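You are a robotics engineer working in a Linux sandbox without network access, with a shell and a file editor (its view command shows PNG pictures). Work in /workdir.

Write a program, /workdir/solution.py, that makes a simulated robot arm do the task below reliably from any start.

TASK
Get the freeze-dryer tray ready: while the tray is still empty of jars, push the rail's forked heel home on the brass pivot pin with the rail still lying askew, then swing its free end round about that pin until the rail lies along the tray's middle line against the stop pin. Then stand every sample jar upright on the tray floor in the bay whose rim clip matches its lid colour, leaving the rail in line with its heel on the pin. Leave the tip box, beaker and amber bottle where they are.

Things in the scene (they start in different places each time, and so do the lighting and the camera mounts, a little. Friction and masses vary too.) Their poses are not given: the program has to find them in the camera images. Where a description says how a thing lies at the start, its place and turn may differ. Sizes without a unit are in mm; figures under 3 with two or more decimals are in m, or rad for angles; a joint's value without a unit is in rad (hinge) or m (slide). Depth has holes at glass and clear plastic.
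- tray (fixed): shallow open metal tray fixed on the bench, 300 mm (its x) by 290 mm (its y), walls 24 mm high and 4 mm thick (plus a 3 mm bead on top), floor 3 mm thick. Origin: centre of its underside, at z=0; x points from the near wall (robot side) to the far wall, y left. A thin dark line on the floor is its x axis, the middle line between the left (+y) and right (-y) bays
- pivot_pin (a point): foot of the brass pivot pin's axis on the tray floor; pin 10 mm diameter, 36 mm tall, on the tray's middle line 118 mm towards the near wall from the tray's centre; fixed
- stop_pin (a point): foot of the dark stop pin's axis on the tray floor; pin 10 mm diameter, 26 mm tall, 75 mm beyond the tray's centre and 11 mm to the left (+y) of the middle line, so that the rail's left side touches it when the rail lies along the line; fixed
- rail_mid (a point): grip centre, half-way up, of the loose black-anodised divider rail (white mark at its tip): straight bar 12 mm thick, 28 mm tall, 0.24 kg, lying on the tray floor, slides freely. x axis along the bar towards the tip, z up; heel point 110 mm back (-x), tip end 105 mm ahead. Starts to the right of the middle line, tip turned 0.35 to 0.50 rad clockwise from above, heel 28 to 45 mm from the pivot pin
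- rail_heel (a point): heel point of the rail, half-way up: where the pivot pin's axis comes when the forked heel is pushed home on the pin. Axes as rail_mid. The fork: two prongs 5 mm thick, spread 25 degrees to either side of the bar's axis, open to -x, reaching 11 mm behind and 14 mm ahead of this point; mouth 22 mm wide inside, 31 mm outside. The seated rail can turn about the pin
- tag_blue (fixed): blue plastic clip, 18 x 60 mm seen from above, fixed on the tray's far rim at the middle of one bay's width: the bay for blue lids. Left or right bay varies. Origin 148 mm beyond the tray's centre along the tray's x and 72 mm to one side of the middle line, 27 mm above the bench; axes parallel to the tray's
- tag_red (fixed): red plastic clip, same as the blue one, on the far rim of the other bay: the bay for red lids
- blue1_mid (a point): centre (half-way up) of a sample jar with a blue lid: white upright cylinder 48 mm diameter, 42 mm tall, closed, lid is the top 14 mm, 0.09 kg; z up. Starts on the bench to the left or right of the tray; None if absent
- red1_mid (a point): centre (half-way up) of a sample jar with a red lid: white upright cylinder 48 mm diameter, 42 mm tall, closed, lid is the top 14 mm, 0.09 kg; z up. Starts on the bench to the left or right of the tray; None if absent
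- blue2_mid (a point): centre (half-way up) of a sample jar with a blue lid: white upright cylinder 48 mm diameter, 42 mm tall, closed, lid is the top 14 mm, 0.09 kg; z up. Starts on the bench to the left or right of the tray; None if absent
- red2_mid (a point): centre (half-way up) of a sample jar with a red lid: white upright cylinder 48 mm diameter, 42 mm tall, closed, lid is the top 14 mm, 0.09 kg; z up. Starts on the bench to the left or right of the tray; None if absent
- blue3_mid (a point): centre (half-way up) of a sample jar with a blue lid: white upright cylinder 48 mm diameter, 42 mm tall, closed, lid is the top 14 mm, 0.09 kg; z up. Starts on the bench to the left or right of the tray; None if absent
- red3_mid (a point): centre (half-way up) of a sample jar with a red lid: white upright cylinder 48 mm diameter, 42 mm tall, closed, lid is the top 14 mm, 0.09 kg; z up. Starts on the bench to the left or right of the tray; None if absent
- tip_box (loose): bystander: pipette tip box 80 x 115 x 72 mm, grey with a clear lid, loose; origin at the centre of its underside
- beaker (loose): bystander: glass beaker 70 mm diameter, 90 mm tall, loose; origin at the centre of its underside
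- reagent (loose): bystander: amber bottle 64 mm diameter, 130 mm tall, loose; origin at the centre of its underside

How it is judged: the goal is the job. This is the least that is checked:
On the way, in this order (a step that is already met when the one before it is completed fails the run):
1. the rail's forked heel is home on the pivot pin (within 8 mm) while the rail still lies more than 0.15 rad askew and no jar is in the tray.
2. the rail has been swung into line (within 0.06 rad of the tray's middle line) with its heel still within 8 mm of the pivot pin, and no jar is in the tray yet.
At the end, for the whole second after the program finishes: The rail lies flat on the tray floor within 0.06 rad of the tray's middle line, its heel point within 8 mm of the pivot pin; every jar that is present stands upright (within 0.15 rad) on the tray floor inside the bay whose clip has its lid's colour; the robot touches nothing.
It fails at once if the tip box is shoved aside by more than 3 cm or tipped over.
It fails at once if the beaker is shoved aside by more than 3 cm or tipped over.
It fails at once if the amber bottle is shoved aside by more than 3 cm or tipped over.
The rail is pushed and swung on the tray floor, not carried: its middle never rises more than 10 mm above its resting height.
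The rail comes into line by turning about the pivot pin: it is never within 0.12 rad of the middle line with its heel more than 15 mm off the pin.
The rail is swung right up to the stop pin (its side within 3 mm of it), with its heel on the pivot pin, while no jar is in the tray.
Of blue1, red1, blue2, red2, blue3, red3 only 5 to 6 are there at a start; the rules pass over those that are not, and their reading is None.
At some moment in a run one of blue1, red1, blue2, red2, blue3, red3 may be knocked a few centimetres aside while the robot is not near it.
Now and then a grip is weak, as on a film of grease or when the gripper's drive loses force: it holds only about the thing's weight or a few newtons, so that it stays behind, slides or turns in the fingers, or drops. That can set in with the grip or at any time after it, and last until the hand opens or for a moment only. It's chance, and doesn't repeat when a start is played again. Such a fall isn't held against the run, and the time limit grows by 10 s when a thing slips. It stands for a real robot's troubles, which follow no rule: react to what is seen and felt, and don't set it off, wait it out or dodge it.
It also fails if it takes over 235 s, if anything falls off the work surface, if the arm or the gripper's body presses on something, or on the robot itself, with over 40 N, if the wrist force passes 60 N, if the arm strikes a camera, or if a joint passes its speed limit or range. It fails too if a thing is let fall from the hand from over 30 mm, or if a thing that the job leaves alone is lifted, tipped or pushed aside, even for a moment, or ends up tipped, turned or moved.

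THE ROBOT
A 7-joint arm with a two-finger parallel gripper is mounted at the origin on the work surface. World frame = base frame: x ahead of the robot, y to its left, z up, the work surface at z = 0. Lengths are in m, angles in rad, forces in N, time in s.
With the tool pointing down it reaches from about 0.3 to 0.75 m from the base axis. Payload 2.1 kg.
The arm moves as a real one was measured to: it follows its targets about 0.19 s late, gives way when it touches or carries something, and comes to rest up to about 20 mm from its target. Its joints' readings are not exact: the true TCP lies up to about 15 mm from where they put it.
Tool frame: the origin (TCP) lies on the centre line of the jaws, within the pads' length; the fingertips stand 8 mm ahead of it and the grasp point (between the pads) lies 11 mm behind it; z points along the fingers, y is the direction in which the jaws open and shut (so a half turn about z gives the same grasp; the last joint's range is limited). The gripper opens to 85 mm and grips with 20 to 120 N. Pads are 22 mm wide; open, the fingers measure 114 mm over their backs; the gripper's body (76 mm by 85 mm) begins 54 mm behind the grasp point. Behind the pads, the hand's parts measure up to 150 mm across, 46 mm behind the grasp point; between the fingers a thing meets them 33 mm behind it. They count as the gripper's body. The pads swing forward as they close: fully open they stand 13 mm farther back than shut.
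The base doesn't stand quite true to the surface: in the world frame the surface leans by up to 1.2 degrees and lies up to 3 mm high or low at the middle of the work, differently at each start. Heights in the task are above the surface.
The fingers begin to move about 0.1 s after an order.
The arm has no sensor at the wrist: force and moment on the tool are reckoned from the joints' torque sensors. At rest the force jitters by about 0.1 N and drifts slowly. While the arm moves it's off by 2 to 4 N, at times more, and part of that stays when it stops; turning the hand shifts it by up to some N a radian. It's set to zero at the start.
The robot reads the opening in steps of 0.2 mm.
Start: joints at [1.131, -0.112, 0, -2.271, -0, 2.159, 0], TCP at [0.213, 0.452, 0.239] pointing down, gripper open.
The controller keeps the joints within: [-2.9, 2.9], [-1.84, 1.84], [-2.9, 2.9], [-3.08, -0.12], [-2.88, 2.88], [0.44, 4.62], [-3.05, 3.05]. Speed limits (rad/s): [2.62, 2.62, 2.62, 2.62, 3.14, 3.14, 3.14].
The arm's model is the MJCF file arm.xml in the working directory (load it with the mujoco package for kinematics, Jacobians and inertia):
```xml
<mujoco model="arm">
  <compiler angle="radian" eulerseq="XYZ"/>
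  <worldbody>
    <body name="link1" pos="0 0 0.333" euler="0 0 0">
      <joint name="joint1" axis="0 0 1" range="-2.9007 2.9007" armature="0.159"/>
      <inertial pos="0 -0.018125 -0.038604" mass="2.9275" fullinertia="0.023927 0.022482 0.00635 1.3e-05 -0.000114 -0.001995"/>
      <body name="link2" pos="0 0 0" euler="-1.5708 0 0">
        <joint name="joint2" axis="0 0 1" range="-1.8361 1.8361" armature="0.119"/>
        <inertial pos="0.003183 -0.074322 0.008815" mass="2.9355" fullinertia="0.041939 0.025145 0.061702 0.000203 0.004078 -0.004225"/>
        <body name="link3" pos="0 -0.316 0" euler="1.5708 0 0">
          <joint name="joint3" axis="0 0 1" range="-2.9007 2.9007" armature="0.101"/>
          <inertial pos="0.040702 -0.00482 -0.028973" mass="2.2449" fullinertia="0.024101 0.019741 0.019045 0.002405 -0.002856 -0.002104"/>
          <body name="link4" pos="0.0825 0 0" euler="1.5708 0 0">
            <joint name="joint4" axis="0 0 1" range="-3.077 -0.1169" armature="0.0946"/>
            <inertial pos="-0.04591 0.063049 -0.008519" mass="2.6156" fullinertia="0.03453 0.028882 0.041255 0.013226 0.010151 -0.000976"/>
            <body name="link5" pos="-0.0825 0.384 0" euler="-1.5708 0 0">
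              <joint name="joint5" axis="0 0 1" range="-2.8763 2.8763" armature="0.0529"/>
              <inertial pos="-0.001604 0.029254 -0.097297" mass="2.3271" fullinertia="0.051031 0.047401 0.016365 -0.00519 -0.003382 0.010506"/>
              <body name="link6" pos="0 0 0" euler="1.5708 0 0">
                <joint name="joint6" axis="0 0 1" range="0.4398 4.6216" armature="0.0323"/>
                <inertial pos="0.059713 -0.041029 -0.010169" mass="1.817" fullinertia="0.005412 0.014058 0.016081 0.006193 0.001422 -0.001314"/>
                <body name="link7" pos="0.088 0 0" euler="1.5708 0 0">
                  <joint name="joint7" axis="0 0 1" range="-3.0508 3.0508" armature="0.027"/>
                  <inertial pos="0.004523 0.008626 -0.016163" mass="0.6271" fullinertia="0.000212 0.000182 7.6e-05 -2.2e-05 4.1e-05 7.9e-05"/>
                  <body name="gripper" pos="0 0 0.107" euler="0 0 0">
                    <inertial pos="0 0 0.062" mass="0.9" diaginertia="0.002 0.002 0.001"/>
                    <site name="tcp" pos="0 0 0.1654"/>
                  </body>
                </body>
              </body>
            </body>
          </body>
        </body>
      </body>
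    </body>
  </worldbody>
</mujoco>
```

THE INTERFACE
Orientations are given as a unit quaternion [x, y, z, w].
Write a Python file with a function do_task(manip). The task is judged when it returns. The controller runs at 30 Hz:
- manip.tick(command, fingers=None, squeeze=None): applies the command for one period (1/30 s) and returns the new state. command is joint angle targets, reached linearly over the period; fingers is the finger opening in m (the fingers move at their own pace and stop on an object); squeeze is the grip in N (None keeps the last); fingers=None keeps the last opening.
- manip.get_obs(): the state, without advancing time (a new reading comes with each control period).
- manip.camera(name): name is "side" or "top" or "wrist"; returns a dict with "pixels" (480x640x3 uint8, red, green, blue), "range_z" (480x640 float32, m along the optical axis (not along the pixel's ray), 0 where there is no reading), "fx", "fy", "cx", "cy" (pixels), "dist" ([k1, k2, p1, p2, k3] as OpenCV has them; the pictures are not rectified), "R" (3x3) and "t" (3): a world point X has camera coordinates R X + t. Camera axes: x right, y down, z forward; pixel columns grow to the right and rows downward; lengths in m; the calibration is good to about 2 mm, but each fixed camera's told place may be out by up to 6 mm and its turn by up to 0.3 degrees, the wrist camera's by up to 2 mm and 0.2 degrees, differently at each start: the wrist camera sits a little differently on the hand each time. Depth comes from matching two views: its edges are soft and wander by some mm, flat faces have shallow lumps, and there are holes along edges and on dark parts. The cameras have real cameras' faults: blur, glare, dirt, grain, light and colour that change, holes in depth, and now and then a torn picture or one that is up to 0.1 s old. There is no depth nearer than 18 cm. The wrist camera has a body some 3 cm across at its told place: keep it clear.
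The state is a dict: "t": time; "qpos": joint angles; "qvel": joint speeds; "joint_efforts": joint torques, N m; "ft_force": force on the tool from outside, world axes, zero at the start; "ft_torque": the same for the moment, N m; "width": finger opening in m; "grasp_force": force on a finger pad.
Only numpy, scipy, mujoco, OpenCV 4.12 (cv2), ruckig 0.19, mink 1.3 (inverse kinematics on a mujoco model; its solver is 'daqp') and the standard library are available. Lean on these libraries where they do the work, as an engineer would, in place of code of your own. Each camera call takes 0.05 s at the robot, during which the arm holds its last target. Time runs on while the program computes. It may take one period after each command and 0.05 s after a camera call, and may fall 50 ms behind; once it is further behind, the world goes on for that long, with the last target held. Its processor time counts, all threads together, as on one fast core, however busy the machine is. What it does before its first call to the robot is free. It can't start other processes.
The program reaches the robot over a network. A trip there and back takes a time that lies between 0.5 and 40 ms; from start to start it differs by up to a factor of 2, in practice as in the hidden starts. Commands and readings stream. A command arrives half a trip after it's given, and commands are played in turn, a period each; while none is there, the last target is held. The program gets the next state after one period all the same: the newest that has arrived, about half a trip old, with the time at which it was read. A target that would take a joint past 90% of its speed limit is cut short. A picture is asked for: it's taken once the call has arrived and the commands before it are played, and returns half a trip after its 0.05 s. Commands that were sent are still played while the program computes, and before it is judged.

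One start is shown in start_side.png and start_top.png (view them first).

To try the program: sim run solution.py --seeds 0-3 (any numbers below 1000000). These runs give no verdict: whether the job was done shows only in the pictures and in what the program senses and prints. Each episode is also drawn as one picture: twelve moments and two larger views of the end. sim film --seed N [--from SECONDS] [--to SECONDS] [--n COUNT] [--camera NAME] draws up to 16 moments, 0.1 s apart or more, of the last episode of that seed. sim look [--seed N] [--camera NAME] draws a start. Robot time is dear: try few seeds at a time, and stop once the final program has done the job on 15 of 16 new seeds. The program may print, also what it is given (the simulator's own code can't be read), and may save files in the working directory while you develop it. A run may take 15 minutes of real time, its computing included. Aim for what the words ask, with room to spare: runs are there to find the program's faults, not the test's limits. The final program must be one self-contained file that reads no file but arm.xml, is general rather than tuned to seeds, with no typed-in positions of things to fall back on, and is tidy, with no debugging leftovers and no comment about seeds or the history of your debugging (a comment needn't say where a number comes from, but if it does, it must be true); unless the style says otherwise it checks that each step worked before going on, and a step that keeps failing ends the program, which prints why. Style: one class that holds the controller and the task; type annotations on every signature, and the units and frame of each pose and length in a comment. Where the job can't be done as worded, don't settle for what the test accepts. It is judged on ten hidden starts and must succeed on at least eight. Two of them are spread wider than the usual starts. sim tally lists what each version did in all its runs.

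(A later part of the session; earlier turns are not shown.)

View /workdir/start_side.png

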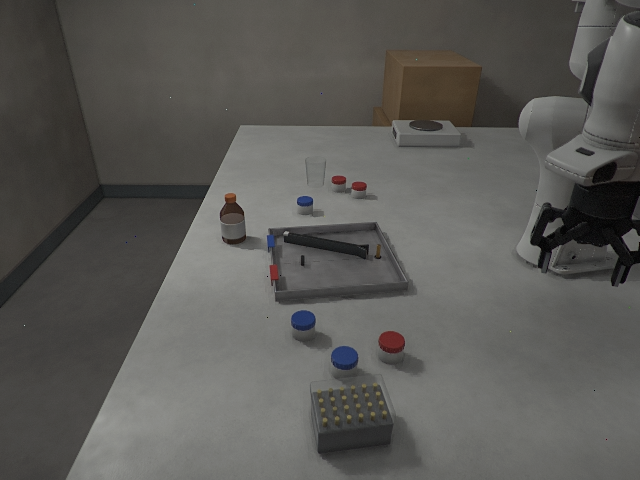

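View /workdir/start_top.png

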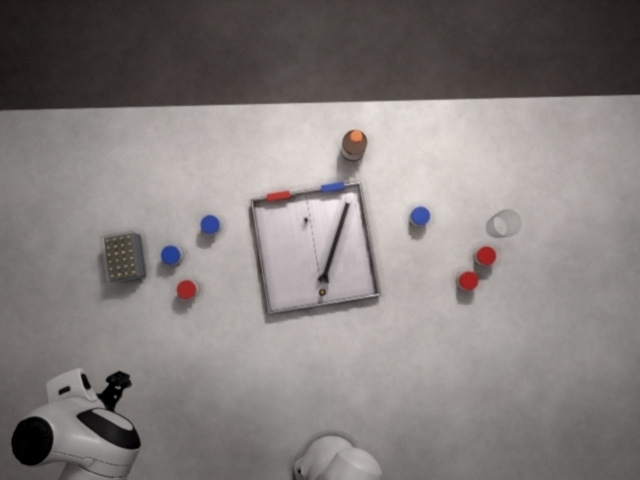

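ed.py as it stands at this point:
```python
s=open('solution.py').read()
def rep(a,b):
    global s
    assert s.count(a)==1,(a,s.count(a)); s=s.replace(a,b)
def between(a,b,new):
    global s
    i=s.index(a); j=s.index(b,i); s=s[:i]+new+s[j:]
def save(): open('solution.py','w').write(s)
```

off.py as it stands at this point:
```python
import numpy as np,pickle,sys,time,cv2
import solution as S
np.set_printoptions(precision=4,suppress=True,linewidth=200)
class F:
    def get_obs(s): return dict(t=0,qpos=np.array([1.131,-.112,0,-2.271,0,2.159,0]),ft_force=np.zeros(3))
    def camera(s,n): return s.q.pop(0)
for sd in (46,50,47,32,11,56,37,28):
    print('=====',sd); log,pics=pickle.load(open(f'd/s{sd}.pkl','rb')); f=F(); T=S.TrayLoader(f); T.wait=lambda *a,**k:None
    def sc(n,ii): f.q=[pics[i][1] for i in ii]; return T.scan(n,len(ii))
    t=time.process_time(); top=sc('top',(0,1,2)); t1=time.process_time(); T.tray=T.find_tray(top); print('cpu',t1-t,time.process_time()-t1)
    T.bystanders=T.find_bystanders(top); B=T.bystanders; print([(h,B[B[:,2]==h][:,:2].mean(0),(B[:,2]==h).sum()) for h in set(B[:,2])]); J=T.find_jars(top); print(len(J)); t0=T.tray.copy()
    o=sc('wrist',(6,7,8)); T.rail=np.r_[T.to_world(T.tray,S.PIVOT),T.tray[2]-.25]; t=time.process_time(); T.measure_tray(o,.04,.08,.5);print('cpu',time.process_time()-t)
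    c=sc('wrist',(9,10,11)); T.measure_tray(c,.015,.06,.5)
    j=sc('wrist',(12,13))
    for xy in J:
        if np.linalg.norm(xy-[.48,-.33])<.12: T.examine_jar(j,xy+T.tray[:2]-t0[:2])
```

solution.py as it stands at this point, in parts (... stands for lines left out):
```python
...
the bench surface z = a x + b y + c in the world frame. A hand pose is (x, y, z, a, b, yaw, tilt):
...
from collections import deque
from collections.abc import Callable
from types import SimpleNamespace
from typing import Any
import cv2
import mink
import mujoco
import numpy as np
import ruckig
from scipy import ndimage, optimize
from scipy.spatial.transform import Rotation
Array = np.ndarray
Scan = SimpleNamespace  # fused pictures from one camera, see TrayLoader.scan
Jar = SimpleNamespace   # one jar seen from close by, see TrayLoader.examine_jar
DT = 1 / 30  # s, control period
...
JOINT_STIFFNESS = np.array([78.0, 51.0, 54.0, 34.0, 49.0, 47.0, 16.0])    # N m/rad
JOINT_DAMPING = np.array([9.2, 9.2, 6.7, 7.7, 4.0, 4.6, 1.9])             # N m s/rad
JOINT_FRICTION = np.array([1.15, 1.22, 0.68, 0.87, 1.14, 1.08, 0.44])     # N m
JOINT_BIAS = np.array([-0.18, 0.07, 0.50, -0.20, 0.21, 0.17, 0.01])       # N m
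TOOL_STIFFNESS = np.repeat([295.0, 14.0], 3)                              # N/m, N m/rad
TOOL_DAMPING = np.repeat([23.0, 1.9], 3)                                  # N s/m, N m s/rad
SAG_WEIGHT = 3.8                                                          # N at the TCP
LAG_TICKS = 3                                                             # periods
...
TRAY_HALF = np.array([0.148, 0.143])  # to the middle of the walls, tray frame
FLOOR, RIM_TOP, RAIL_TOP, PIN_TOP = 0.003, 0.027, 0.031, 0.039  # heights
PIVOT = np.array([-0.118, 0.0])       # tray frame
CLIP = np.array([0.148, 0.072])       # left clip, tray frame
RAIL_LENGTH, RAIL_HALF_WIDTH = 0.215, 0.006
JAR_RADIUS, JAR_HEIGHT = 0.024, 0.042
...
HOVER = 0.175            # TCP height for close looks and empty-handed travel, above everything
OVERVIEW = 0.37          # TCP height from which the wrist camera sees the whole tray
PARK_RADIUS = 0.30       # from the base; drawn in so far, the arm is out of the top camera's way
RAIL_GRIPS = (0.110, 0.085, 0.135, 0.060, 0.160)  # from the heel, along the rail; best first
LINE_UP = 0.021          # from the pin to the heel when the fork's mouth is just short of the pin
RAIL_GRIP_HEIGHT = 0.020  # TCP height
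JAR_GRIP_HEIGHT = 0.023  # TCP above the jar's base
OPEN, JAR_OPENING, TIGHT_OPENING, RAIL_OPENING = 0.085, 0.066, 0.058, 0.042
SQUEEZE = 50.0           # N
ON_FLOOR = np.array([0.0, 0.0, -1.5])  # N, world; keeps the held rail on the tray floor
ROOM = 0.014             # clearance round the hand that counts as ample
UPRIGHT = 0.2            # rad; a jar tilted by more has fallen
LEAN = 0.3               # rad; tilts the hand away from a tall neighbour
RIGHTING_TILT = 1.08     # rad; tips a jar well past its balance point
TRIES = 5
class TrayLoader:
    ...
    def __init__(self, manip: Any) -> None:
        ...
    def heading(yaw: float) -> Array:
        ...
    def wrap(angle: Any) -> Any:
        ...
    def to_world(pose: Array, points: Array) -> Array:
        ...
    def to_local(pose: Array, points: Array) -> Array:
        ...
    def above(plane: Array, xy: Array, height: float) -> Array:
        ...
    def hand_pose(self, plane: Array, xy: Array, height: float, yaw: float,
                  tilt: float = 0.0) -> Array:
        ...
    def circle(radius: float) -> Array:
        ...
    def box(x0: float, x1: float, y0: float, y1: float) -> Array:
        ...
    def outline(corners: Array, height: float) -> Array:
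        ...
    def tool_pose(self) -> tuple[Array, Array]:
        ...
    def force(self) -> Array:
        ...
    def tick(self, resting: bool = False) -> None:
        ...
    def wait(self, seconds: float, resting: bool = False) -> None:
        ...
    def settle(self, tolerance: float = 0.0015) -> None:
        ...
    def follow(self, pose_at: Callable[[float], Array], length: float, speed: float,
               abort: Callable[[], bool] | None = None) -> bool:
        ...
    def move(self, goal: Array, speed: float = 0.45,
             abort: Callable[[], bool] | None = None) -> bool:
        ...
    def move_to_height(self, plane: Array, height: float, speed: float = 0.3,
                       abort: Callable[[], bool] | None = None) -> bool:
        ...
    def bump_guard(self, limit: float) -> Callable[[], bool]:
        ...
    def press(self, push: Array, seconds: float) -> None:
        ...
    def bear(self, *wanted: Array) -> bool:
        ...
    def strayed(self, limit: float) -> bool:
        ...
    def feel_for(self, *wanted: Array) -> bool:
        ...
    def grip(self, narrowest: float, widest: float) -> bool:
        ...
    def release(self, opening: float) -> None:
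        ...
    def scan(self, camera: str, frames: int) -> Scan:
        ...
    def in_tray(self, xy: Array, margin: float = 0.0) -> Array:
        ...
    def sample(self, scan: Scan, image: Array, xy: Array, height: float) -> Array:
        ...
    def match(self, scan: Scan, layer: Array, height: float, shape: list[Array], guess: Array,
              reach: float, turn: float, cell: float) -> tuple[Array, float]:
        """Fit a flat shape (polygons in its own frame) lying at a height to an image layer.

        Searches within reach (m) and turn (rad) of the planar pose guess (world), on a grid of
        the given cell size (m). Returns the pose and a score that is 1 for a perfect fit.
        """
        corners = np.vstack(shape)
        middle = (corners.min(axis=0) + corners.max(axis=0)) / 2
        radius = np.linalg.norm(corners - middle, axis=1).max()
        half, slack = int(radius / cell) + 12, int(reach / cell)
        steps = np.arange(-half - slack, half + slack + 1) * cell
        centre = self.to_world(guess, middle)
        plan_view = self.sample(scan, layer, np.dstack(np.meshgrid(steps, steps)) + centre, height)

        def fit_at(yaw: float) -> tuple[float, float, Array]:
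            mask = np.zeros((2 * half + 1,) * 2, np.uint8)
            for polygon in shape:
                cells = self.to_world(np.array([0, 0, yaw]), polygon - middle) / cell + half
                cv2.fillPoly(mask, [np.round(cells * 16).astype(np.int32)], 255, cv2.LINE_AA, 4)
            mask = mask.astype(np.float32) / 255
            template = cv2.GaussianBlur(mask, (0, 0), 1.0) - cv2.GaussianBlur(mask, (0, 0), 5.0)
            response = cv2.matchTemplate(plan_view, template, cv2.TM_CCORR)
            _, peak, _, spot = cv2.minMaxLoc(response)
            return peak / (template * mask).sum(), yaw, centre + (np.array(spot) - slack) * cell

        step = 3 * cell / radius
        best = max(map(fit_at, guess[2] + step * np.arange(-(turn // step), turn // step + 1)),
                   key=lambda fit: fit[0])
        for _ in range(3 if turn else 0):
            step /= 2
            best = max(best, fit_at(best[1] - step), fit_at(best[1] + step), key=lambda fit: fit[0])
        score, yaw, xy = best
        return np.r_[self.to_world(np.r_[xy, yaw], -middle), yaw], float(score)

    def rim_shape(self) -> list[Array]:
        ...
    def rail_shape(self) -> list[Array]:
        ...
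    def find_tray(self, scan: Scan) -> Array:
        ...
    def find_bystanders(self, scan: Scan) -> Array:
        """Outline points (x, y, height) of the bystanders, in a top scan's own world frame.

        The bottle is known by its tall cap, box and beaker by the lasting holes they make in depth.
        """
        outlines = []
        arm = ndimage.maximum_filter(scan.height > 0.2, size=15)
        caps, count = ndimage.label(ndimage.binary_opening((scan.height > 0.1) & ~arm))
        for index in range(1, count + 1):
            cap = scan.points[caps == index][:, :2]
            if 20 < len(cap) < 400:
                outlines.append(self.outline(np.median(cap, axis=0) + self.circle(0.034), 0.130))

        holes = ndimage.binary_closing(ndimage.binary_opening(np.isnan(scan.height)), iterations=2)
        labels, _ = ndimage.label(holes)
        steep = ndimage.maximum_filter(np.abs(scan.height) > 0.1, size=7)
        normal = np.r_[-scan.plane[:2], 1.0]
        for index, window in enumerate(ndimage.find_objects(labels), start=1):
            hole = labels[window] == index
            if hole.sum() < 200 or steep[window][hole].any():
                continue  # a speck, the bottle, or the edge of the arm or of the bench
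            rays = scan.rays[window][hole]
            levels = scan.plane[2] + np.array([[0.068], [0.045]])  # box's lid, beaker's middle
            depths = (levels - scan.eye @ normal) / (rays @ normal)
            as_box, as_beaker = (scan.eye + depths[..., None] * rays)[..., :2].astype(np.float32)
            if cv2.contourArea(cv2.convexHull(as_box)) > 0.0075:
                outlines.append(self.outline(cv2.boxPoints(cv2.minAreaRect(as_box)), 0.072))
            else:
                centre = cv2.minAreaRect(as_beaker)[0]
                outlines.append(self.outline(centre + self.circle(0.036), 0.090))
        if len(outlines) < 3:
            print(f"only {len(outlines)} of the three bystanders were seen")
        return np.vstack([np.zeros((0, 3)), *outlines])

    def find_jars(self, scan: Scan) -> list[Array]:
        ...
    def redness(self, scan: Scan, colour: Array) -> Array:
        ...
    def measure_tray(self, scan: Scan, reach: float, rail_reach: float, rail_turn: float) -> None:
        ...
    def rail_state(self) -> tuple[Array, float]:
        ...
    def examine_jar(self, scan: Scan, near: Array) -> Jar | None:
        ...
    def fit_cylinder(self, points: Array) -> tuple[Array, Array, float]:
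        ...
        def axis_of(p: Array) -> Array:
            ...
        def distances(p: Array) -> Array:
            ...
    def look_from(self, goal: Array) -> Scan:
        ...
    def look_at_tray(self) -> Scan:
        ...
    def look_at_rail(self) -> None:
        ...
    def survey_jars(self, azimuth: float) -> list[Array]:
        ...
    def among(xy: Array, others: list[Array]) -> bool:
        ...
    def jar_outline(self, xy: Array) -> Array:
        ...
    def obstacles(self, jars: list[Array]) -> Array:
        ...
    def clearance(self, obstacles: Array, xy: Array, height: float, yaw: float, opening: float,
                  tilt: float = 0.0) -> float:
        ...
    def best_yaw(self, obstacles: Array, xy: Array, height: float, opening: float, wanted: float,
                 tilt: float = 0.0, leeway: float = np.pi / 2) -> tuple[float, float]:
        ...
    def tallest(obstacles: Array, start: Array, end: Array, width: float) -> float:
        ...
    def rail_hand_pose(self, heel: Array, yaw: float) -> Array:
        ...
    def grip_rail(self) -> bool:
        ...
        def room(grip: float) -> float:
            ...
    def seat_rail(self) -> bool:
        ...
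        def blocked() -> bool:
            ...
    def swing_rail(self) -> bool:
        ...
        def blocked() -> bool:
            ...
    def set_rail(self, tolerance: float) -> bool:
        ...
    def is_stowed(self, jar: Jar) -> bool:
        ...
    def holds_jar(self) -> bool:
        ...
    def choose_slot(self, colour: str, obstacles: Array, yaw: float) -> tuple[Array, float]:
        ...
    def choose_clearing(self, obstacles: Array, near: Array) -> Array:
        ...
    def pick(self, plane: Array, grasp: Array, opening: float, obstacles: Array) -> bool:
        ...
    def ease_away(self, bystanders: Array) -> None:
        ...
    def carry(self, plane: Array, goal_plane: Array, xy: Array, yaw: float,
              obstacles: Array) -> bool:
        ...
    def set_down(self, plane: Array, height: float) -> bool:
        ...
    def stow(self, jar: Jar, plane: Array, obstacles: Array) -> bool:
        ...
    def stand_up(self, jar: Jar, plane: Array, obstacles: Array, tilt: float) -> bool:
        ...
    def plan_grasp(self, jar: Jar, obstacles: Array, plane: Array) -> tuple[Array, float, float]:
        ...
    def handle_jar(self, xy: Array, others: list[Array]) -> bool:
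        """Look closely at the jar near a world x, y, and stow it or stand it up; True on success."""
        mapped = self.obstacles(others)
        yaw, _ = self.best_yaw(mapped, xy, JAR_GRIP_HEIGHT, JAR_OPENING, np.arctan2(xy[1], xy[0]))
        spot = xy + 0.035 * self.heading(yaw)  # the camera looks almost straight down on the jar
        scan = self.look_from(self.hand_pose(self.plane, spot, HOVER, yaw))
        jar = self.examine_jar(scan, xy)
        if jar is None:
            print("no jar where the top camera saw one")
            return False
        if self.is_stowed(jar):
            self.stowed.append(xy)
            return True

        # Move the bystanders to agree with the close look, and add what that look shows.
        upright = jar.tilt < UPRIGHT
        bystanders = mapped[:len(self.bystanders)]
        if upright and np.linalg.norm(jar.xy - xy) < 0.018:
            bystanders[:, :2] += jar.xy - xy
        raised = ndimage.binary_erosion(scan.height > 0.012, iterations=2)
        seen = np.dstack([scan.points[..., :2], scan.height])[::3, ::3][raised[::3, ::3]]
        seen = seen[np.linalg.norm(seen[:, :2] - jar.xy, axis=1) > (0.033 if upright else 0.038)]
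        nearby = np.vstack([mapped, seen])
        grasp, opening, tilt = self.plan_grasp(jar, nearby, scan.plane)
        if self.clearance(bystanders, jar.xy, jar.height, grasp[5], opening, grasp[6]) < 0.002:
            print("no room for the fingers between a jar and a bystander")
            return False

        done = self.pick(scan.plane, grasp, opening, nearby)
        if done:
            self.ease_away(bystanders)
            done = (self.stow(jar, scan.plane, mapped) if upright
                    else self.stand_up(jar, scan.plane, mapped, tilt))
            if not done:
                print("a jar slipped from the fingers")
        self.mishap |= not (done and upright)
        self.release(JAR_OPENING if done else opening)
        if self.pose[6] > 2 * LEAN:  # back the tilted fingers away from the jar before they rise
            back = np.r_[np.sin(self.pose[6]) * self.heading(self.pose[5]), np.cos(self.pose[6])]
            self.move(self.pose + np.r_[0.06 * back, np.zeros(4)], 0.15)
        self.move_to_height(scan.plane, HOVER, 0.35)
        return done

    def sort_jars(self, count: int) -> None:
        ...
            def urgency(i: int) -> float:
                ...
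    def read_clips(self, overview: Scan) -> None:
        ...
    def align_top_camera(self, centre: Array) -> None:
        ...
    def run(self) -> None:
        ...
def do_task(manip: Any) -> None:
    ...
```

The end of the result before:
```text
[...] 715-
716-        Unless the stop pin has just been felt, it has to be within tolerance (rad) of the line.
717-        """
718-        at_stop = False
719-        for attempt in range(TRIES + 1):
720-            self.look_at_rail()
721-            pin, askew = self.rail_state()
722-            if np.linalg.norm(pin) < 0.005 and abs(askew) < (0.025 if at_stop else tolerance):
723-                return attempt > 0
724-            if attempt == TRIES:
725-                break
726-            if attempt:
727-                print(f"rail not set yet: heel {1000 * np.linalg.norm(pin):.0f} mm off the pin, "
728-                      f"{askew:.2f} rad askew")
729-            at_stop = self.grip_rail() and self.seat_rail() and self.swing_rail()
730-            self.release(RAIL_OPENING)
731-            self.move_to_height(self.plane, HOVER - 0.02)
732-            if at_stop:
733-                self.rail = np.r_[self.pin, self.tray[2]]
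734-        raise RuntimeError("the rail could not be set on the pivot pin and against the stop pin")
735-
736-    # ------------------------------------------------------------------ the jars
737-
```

```bash
cd /workdir; python - <<'E'
from ed import *
rep("            if 20 < len(cap) < 400:","            if 20 < len(cap) < 400 and np.linalg.norm(cap[0]) > PARK_RADIUS:  # not the robot's base")
rep('''        self.release(JAR_OPENING if done else opening)
''','''        self.release(JAR_OPENING if done else opening)
''')
save()
E
sed -n 884p solution.py; awk 'length>100{print FILENAME": "FNR": "length}' solution.py
python - <<'E'
import numpy as np, surr, solution as S
T=S.TrayLoader(surr.Fake(np.load('d/x.npy')))
for ta in (0,.1,.8):
    t0=T.obs['t']; p0=T.pose.copy(); r=T.move(T.pose+np.r_[.15,-.25,0,0,0,0,0],.25,lambda:T.obs['t']>=t0+ta); t1=T.obs['t']; T.wait(.4)
    print(r,round(t1-t0,2),(T.pose-p0)[:3].round(3),(T.tool_pose()[0]-T.pose[:3]).round(4))
E
sim run solution.py --seeds 100-103
```

```text
        """Look closely at the jar near a world x, y, and stow it or stand it up; True on success."""
solution.py: 884: 101
False 0.03 [0. 0. 0.] [-0.0003 -0.0005 -0.0009]
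False 0.2 [ 0.001 -0.002  0.   ] [-0.0003  0.0006 -0.0002]
False 1.03 [ 0.08  -0.133  0.   ] [ 0.0013 -0.0011  0.0011]
seed 100: ran (111.67 s, 2.43 s of it while the program computed)
  peaks (forces smoothed over 0.04 s; joint_speed as a share of its limit): {'wrist_N': 10.63, 'joint_speed': 0.57}
  printed:
    done: 6 jars in their bays, rail 0.018 rad off line, heel 0.9 mm off the pin
seed 101: ran (97.47 s, 2.23 s of it while the program computed)
  peaks (forces smoothed over 0.04 s; joint_speed as a share of its limit): {'wrist_N': 10.27, 'joint_speed': 0.56}
  printed:
    done: 5 jars in their bays, rail 0.001 rad off line, heel 0.4 mm off the pin
seed 102: ran (110.92 s, 2.46 s of it while the program computed)
  peaks (forces smoothed over 0.04 s; joint_speed as a share of its limit): {'wrist_N': 11.12, 'joint_speed': 0.59}
  printed:
    done: 6 jars in their bays, rail 0.002 rad off line, heel 0.7 mm off the pin
seed 103: ran (96.17 s, 2.23 s of it while the program computed)
  peaks (forces smoothed over 0.04 s; joint_speed as a share of its limit): {'wrist_N': 11.99, 'joint_speed': 0.56}
  printed:
    done: 5 jars in their bays, rail 0.002 rad off line, heel 0.7 mm off the pin
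seed 100 drawn, picture: /workdir/pics/film_31_100.png
seed 101 drawn, picture: /workdir/pics/film_31_101.png
seed 102 drawn, picture: /workdir/pics/film_31_102.png
seed 103 drawn, picture: /workdir/pics/film_31_103.png
4 run
```

```bash
cd /workdir; cat > ends.py <<'E'
import sys,glob,cv2,numpy as np,os
ims=[]
for s in sys.argv[1:]:
    f=max(glob.glob(f'pics/film_*_{s}.png'),key=os.path.getmtime); im=cv2.imread(f)[675:].copy(); cv2.putText(im,s,(500,30),0,1,(0,255,0),2); ims.append(im)
cv2.imwrite('d/a.png',cv2.resize(np.vstack([np.hstack(ims[i:i+2]) for i in range(0,len(ims),2)]),None,fx=.82,fy=.82,interpolation=cv2.INTER_AREA))
E
python ends.py 100 101 102 103; python -c "
import cv2;cv2.imwrite('d/b.png',cv2.resize(cv2.imread('pics/film_31_100.png')[675:,100:500],None,fx=3,fy=3,interpolation=cv2.INTER_CUBIC))"
```

View /workdir/d/a.png

View /workdir/d/b.png

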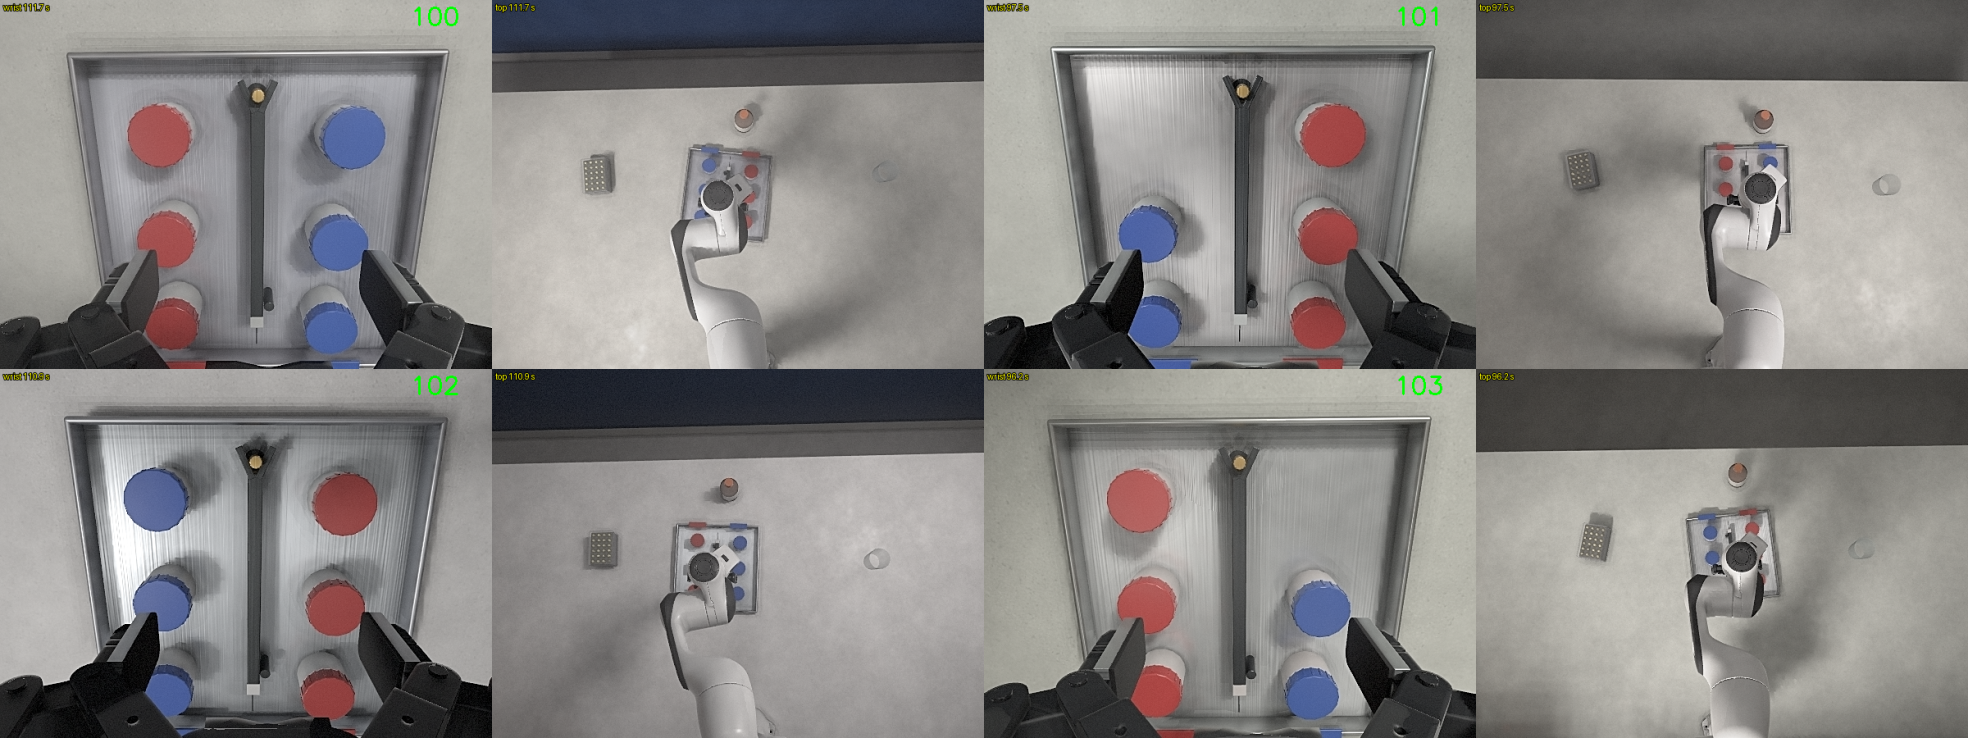

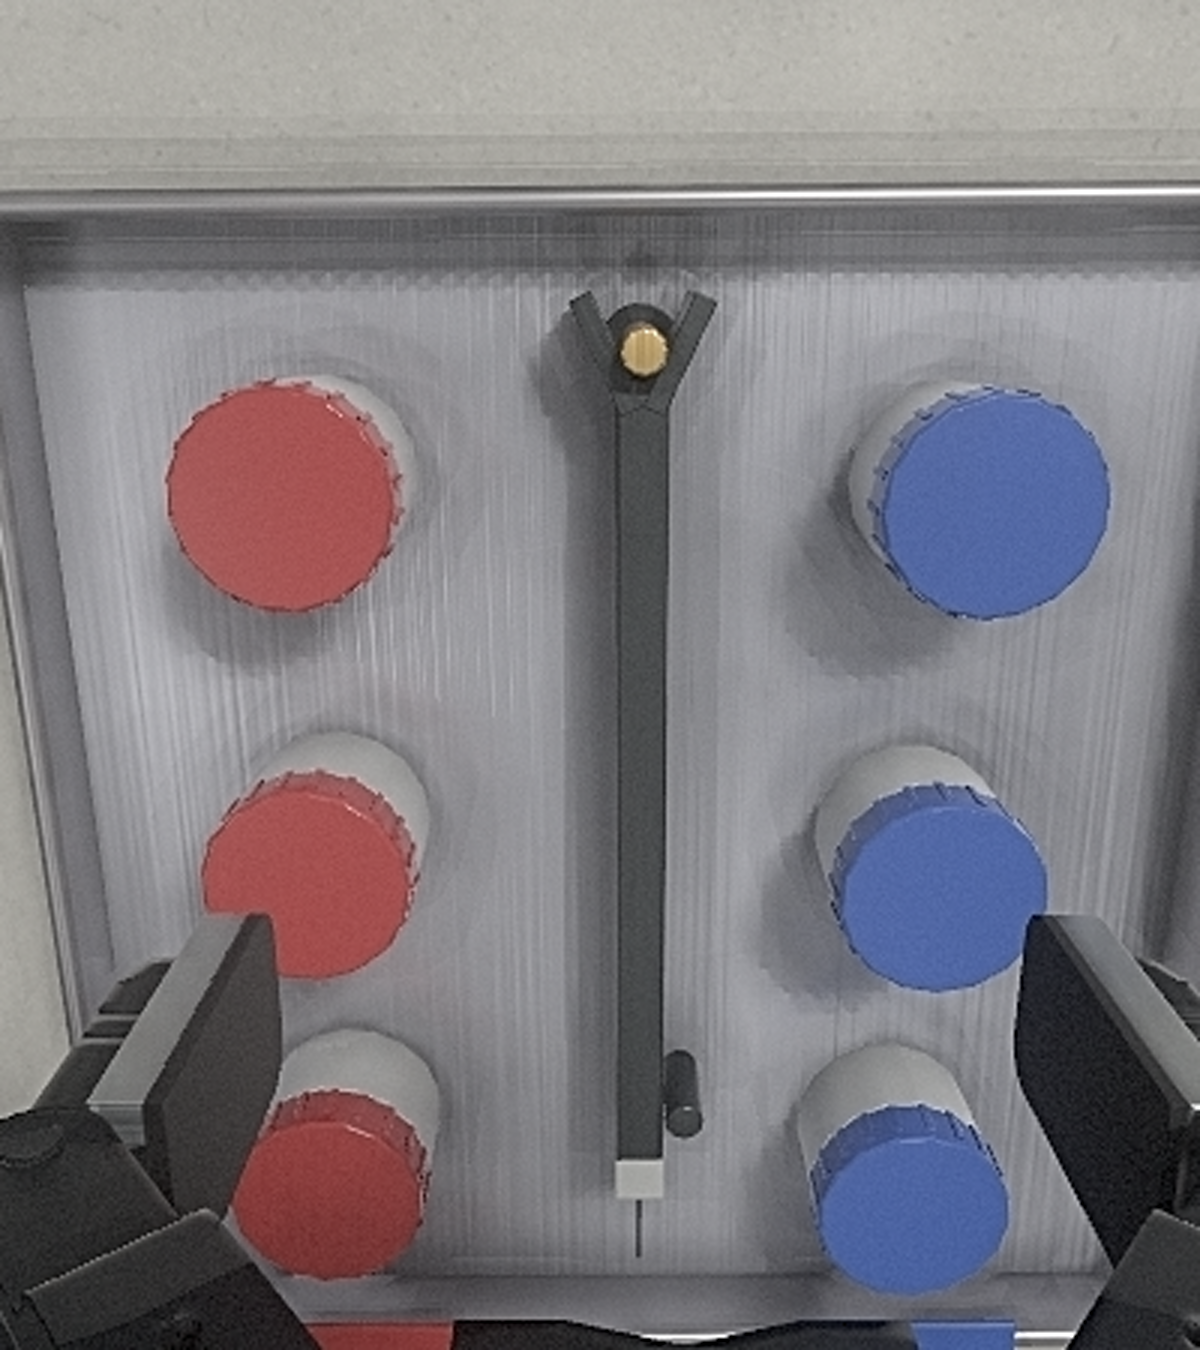

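```bash
cd /workdir; cat > off2.py <<'E'
import numpy as np,pickle,time
exec(open('off.py').read().split('for sd')[0])
rng=np.random.default_rng(0)
for sd in (46,50,47,32,11,56,37,28):
    log,pics=pickle.load(open(f'd/s{sd}.pkl','rb')); f=F(); T=S.TrayLoader(f); T.wait=lambda *a,**k:None
    def sc(n,ii): f.q=[pics[i][1] for i in ii]; return T.scan(n,len(ii))
    T.tray=T.find_tray(sc('top',(0,1,2))); out=[]
    T.rail=np.r_[T.to_world(T.tray,S.PIVOT),T.tray[2]-.25]
    for ii,a in (((6,7,8),(.04,.08,.5)),((9,10,11),(.015,.06,.5))):
        o=sc('wrist',ii); R=[]
        for k in range(5):
            T.tray=T.tray+rng.normal(size=3)*[.002,.002,.01]; T.rail=T.rail+rng.normal(size=3)*[.002,.002,.01]; t=time.process_time(); T.measure_tray(o,*a); t=time.process_time()-t; R.append([T.tray[2],T.rail[2],T.rail_state()[1]])
        R=np.array(R); out+=[R.mean(0)[2],np.ptp(R,axis=0)[:2],round(t,2)]
    print(sd,'diff %.4f'%(out[0]-out[3]),*out[1:3],*out[4:])
E
python off2.py; cp solution.py d/v1.py; python - <<'E'
from ed import *
between("        def fit_at(","        step = 3 * cell",'''        fine = np.zeros((5 * (2 * half + 1),) * 2, np.uint8)
        for polygon in shape:
            dots = 5 * ((polygon - middle) / cell + half) + 2
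            cv2.fillPoly(fine, [np.round(dots).astype(np.int32)], 1)
        mask = cv2.resize(fine.astype(np.float32), None, fx=0.2, fy=0.2, interpolation=cv2.INTER_AREA)
        template = cv2.GaussianBlur(mask, (0, 0), 1.3) - cv2.GaussianBlur(mask, (0, 0), 5.0)
        template /= (template * mask).sum()

        def fit_at(yaw: float) -> tuple[float, float, Array]:
            turning = cv2.getRotationMatrix2D((half, half), -np.degrees(yaw), 1.0)
            turned = cv2.warpAffine(template, turning, template.shape, flags=cv2.INTER_CUBIC)
            response = cv2.matchTemplate(plan_view, turned, cv2.TM_CCORR)
            _, _, _, spot = cv2.minMaxLoc(response)
            around = cv2.getRectSubPix(response, (7, 7), spot)
            _, peak, _, nudge = cv2.minMaxLoc(
                cv2.resize(around, None, fx=5, fy=5, interpolation=cv2.INTER_LANCZOS4))
            return peak, yaw, centre + (np.array(spot) + (np.array(nudge) - 17) / 5 - slack) * cell

''')
rep("range(3 if turn else 0)","range(4 if turn else 0)")
rep("Look closely at the jar near a world x, y, and stow it or stand it up; True on success.","Look closely at the jar near a world x, y and stow it or stand it up; True if done.")
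save()
E
echo; python off2.py
```

```text
46 diff -0.0237 [0.0119 0.003 ] 0.22 [0.0097 0.0017] 0.2
50 diff 0.0050 [0.0089 0.0111] 0.23 [0.0088 0.002 ] 0.21
47 diff 0.0110 [0.0007 0.0023] 0.24 [0.0101 0.0069] 0.2
32 diff -0.0055 [0.0024 0.0079] 0.24 [0.0055 0.0063] 0.21
11 diff -0.0006 [0.0053 0.0055] 0.24 [0.0034 0.0029] 0.21
56 diff -0.0012 [0.0022 0.0087] 0.25 [0.0118 0.0057] 0.21
37 diff 0.0064 [0.0117 0.0169] 0.23 [0.0082 0.0124] 0.21
28 diff 0.0080 [0.0168 0.0015] 0.23 [0.0098 0.0077] 0.2

46 diff -0.0099 [0.0018 0.0012] 0.22 [0.0016 0.0033] 0.2
50 diff 0.0049 [0.0008 0.001 ] 0.23 [0.0037 0.0005] 0.2
47 diff 0.0064 [0.0012 0.0022] 0.22 [0.0019 0.0021] 0.2
32 diff -0.0063 [0.0011 0.0012] 0.22 [0.0025 0.0032] 0.2
11 diff -0.0049 [0.0011 0.0006] 0.23 [0.0014 0.0021] 0.2
56 diff 0.0021 [0.0009 0.0015] 0.22 [0.0013 0.0017] 0.2
37 diff 0.0000 [0.0005 0.0017] 0.22 [0.0006 0.0018] 0.2
28 diff -0.0000 [0.0014 0.0013] 0.23 [0.0023 0.007 ] 0.2
```

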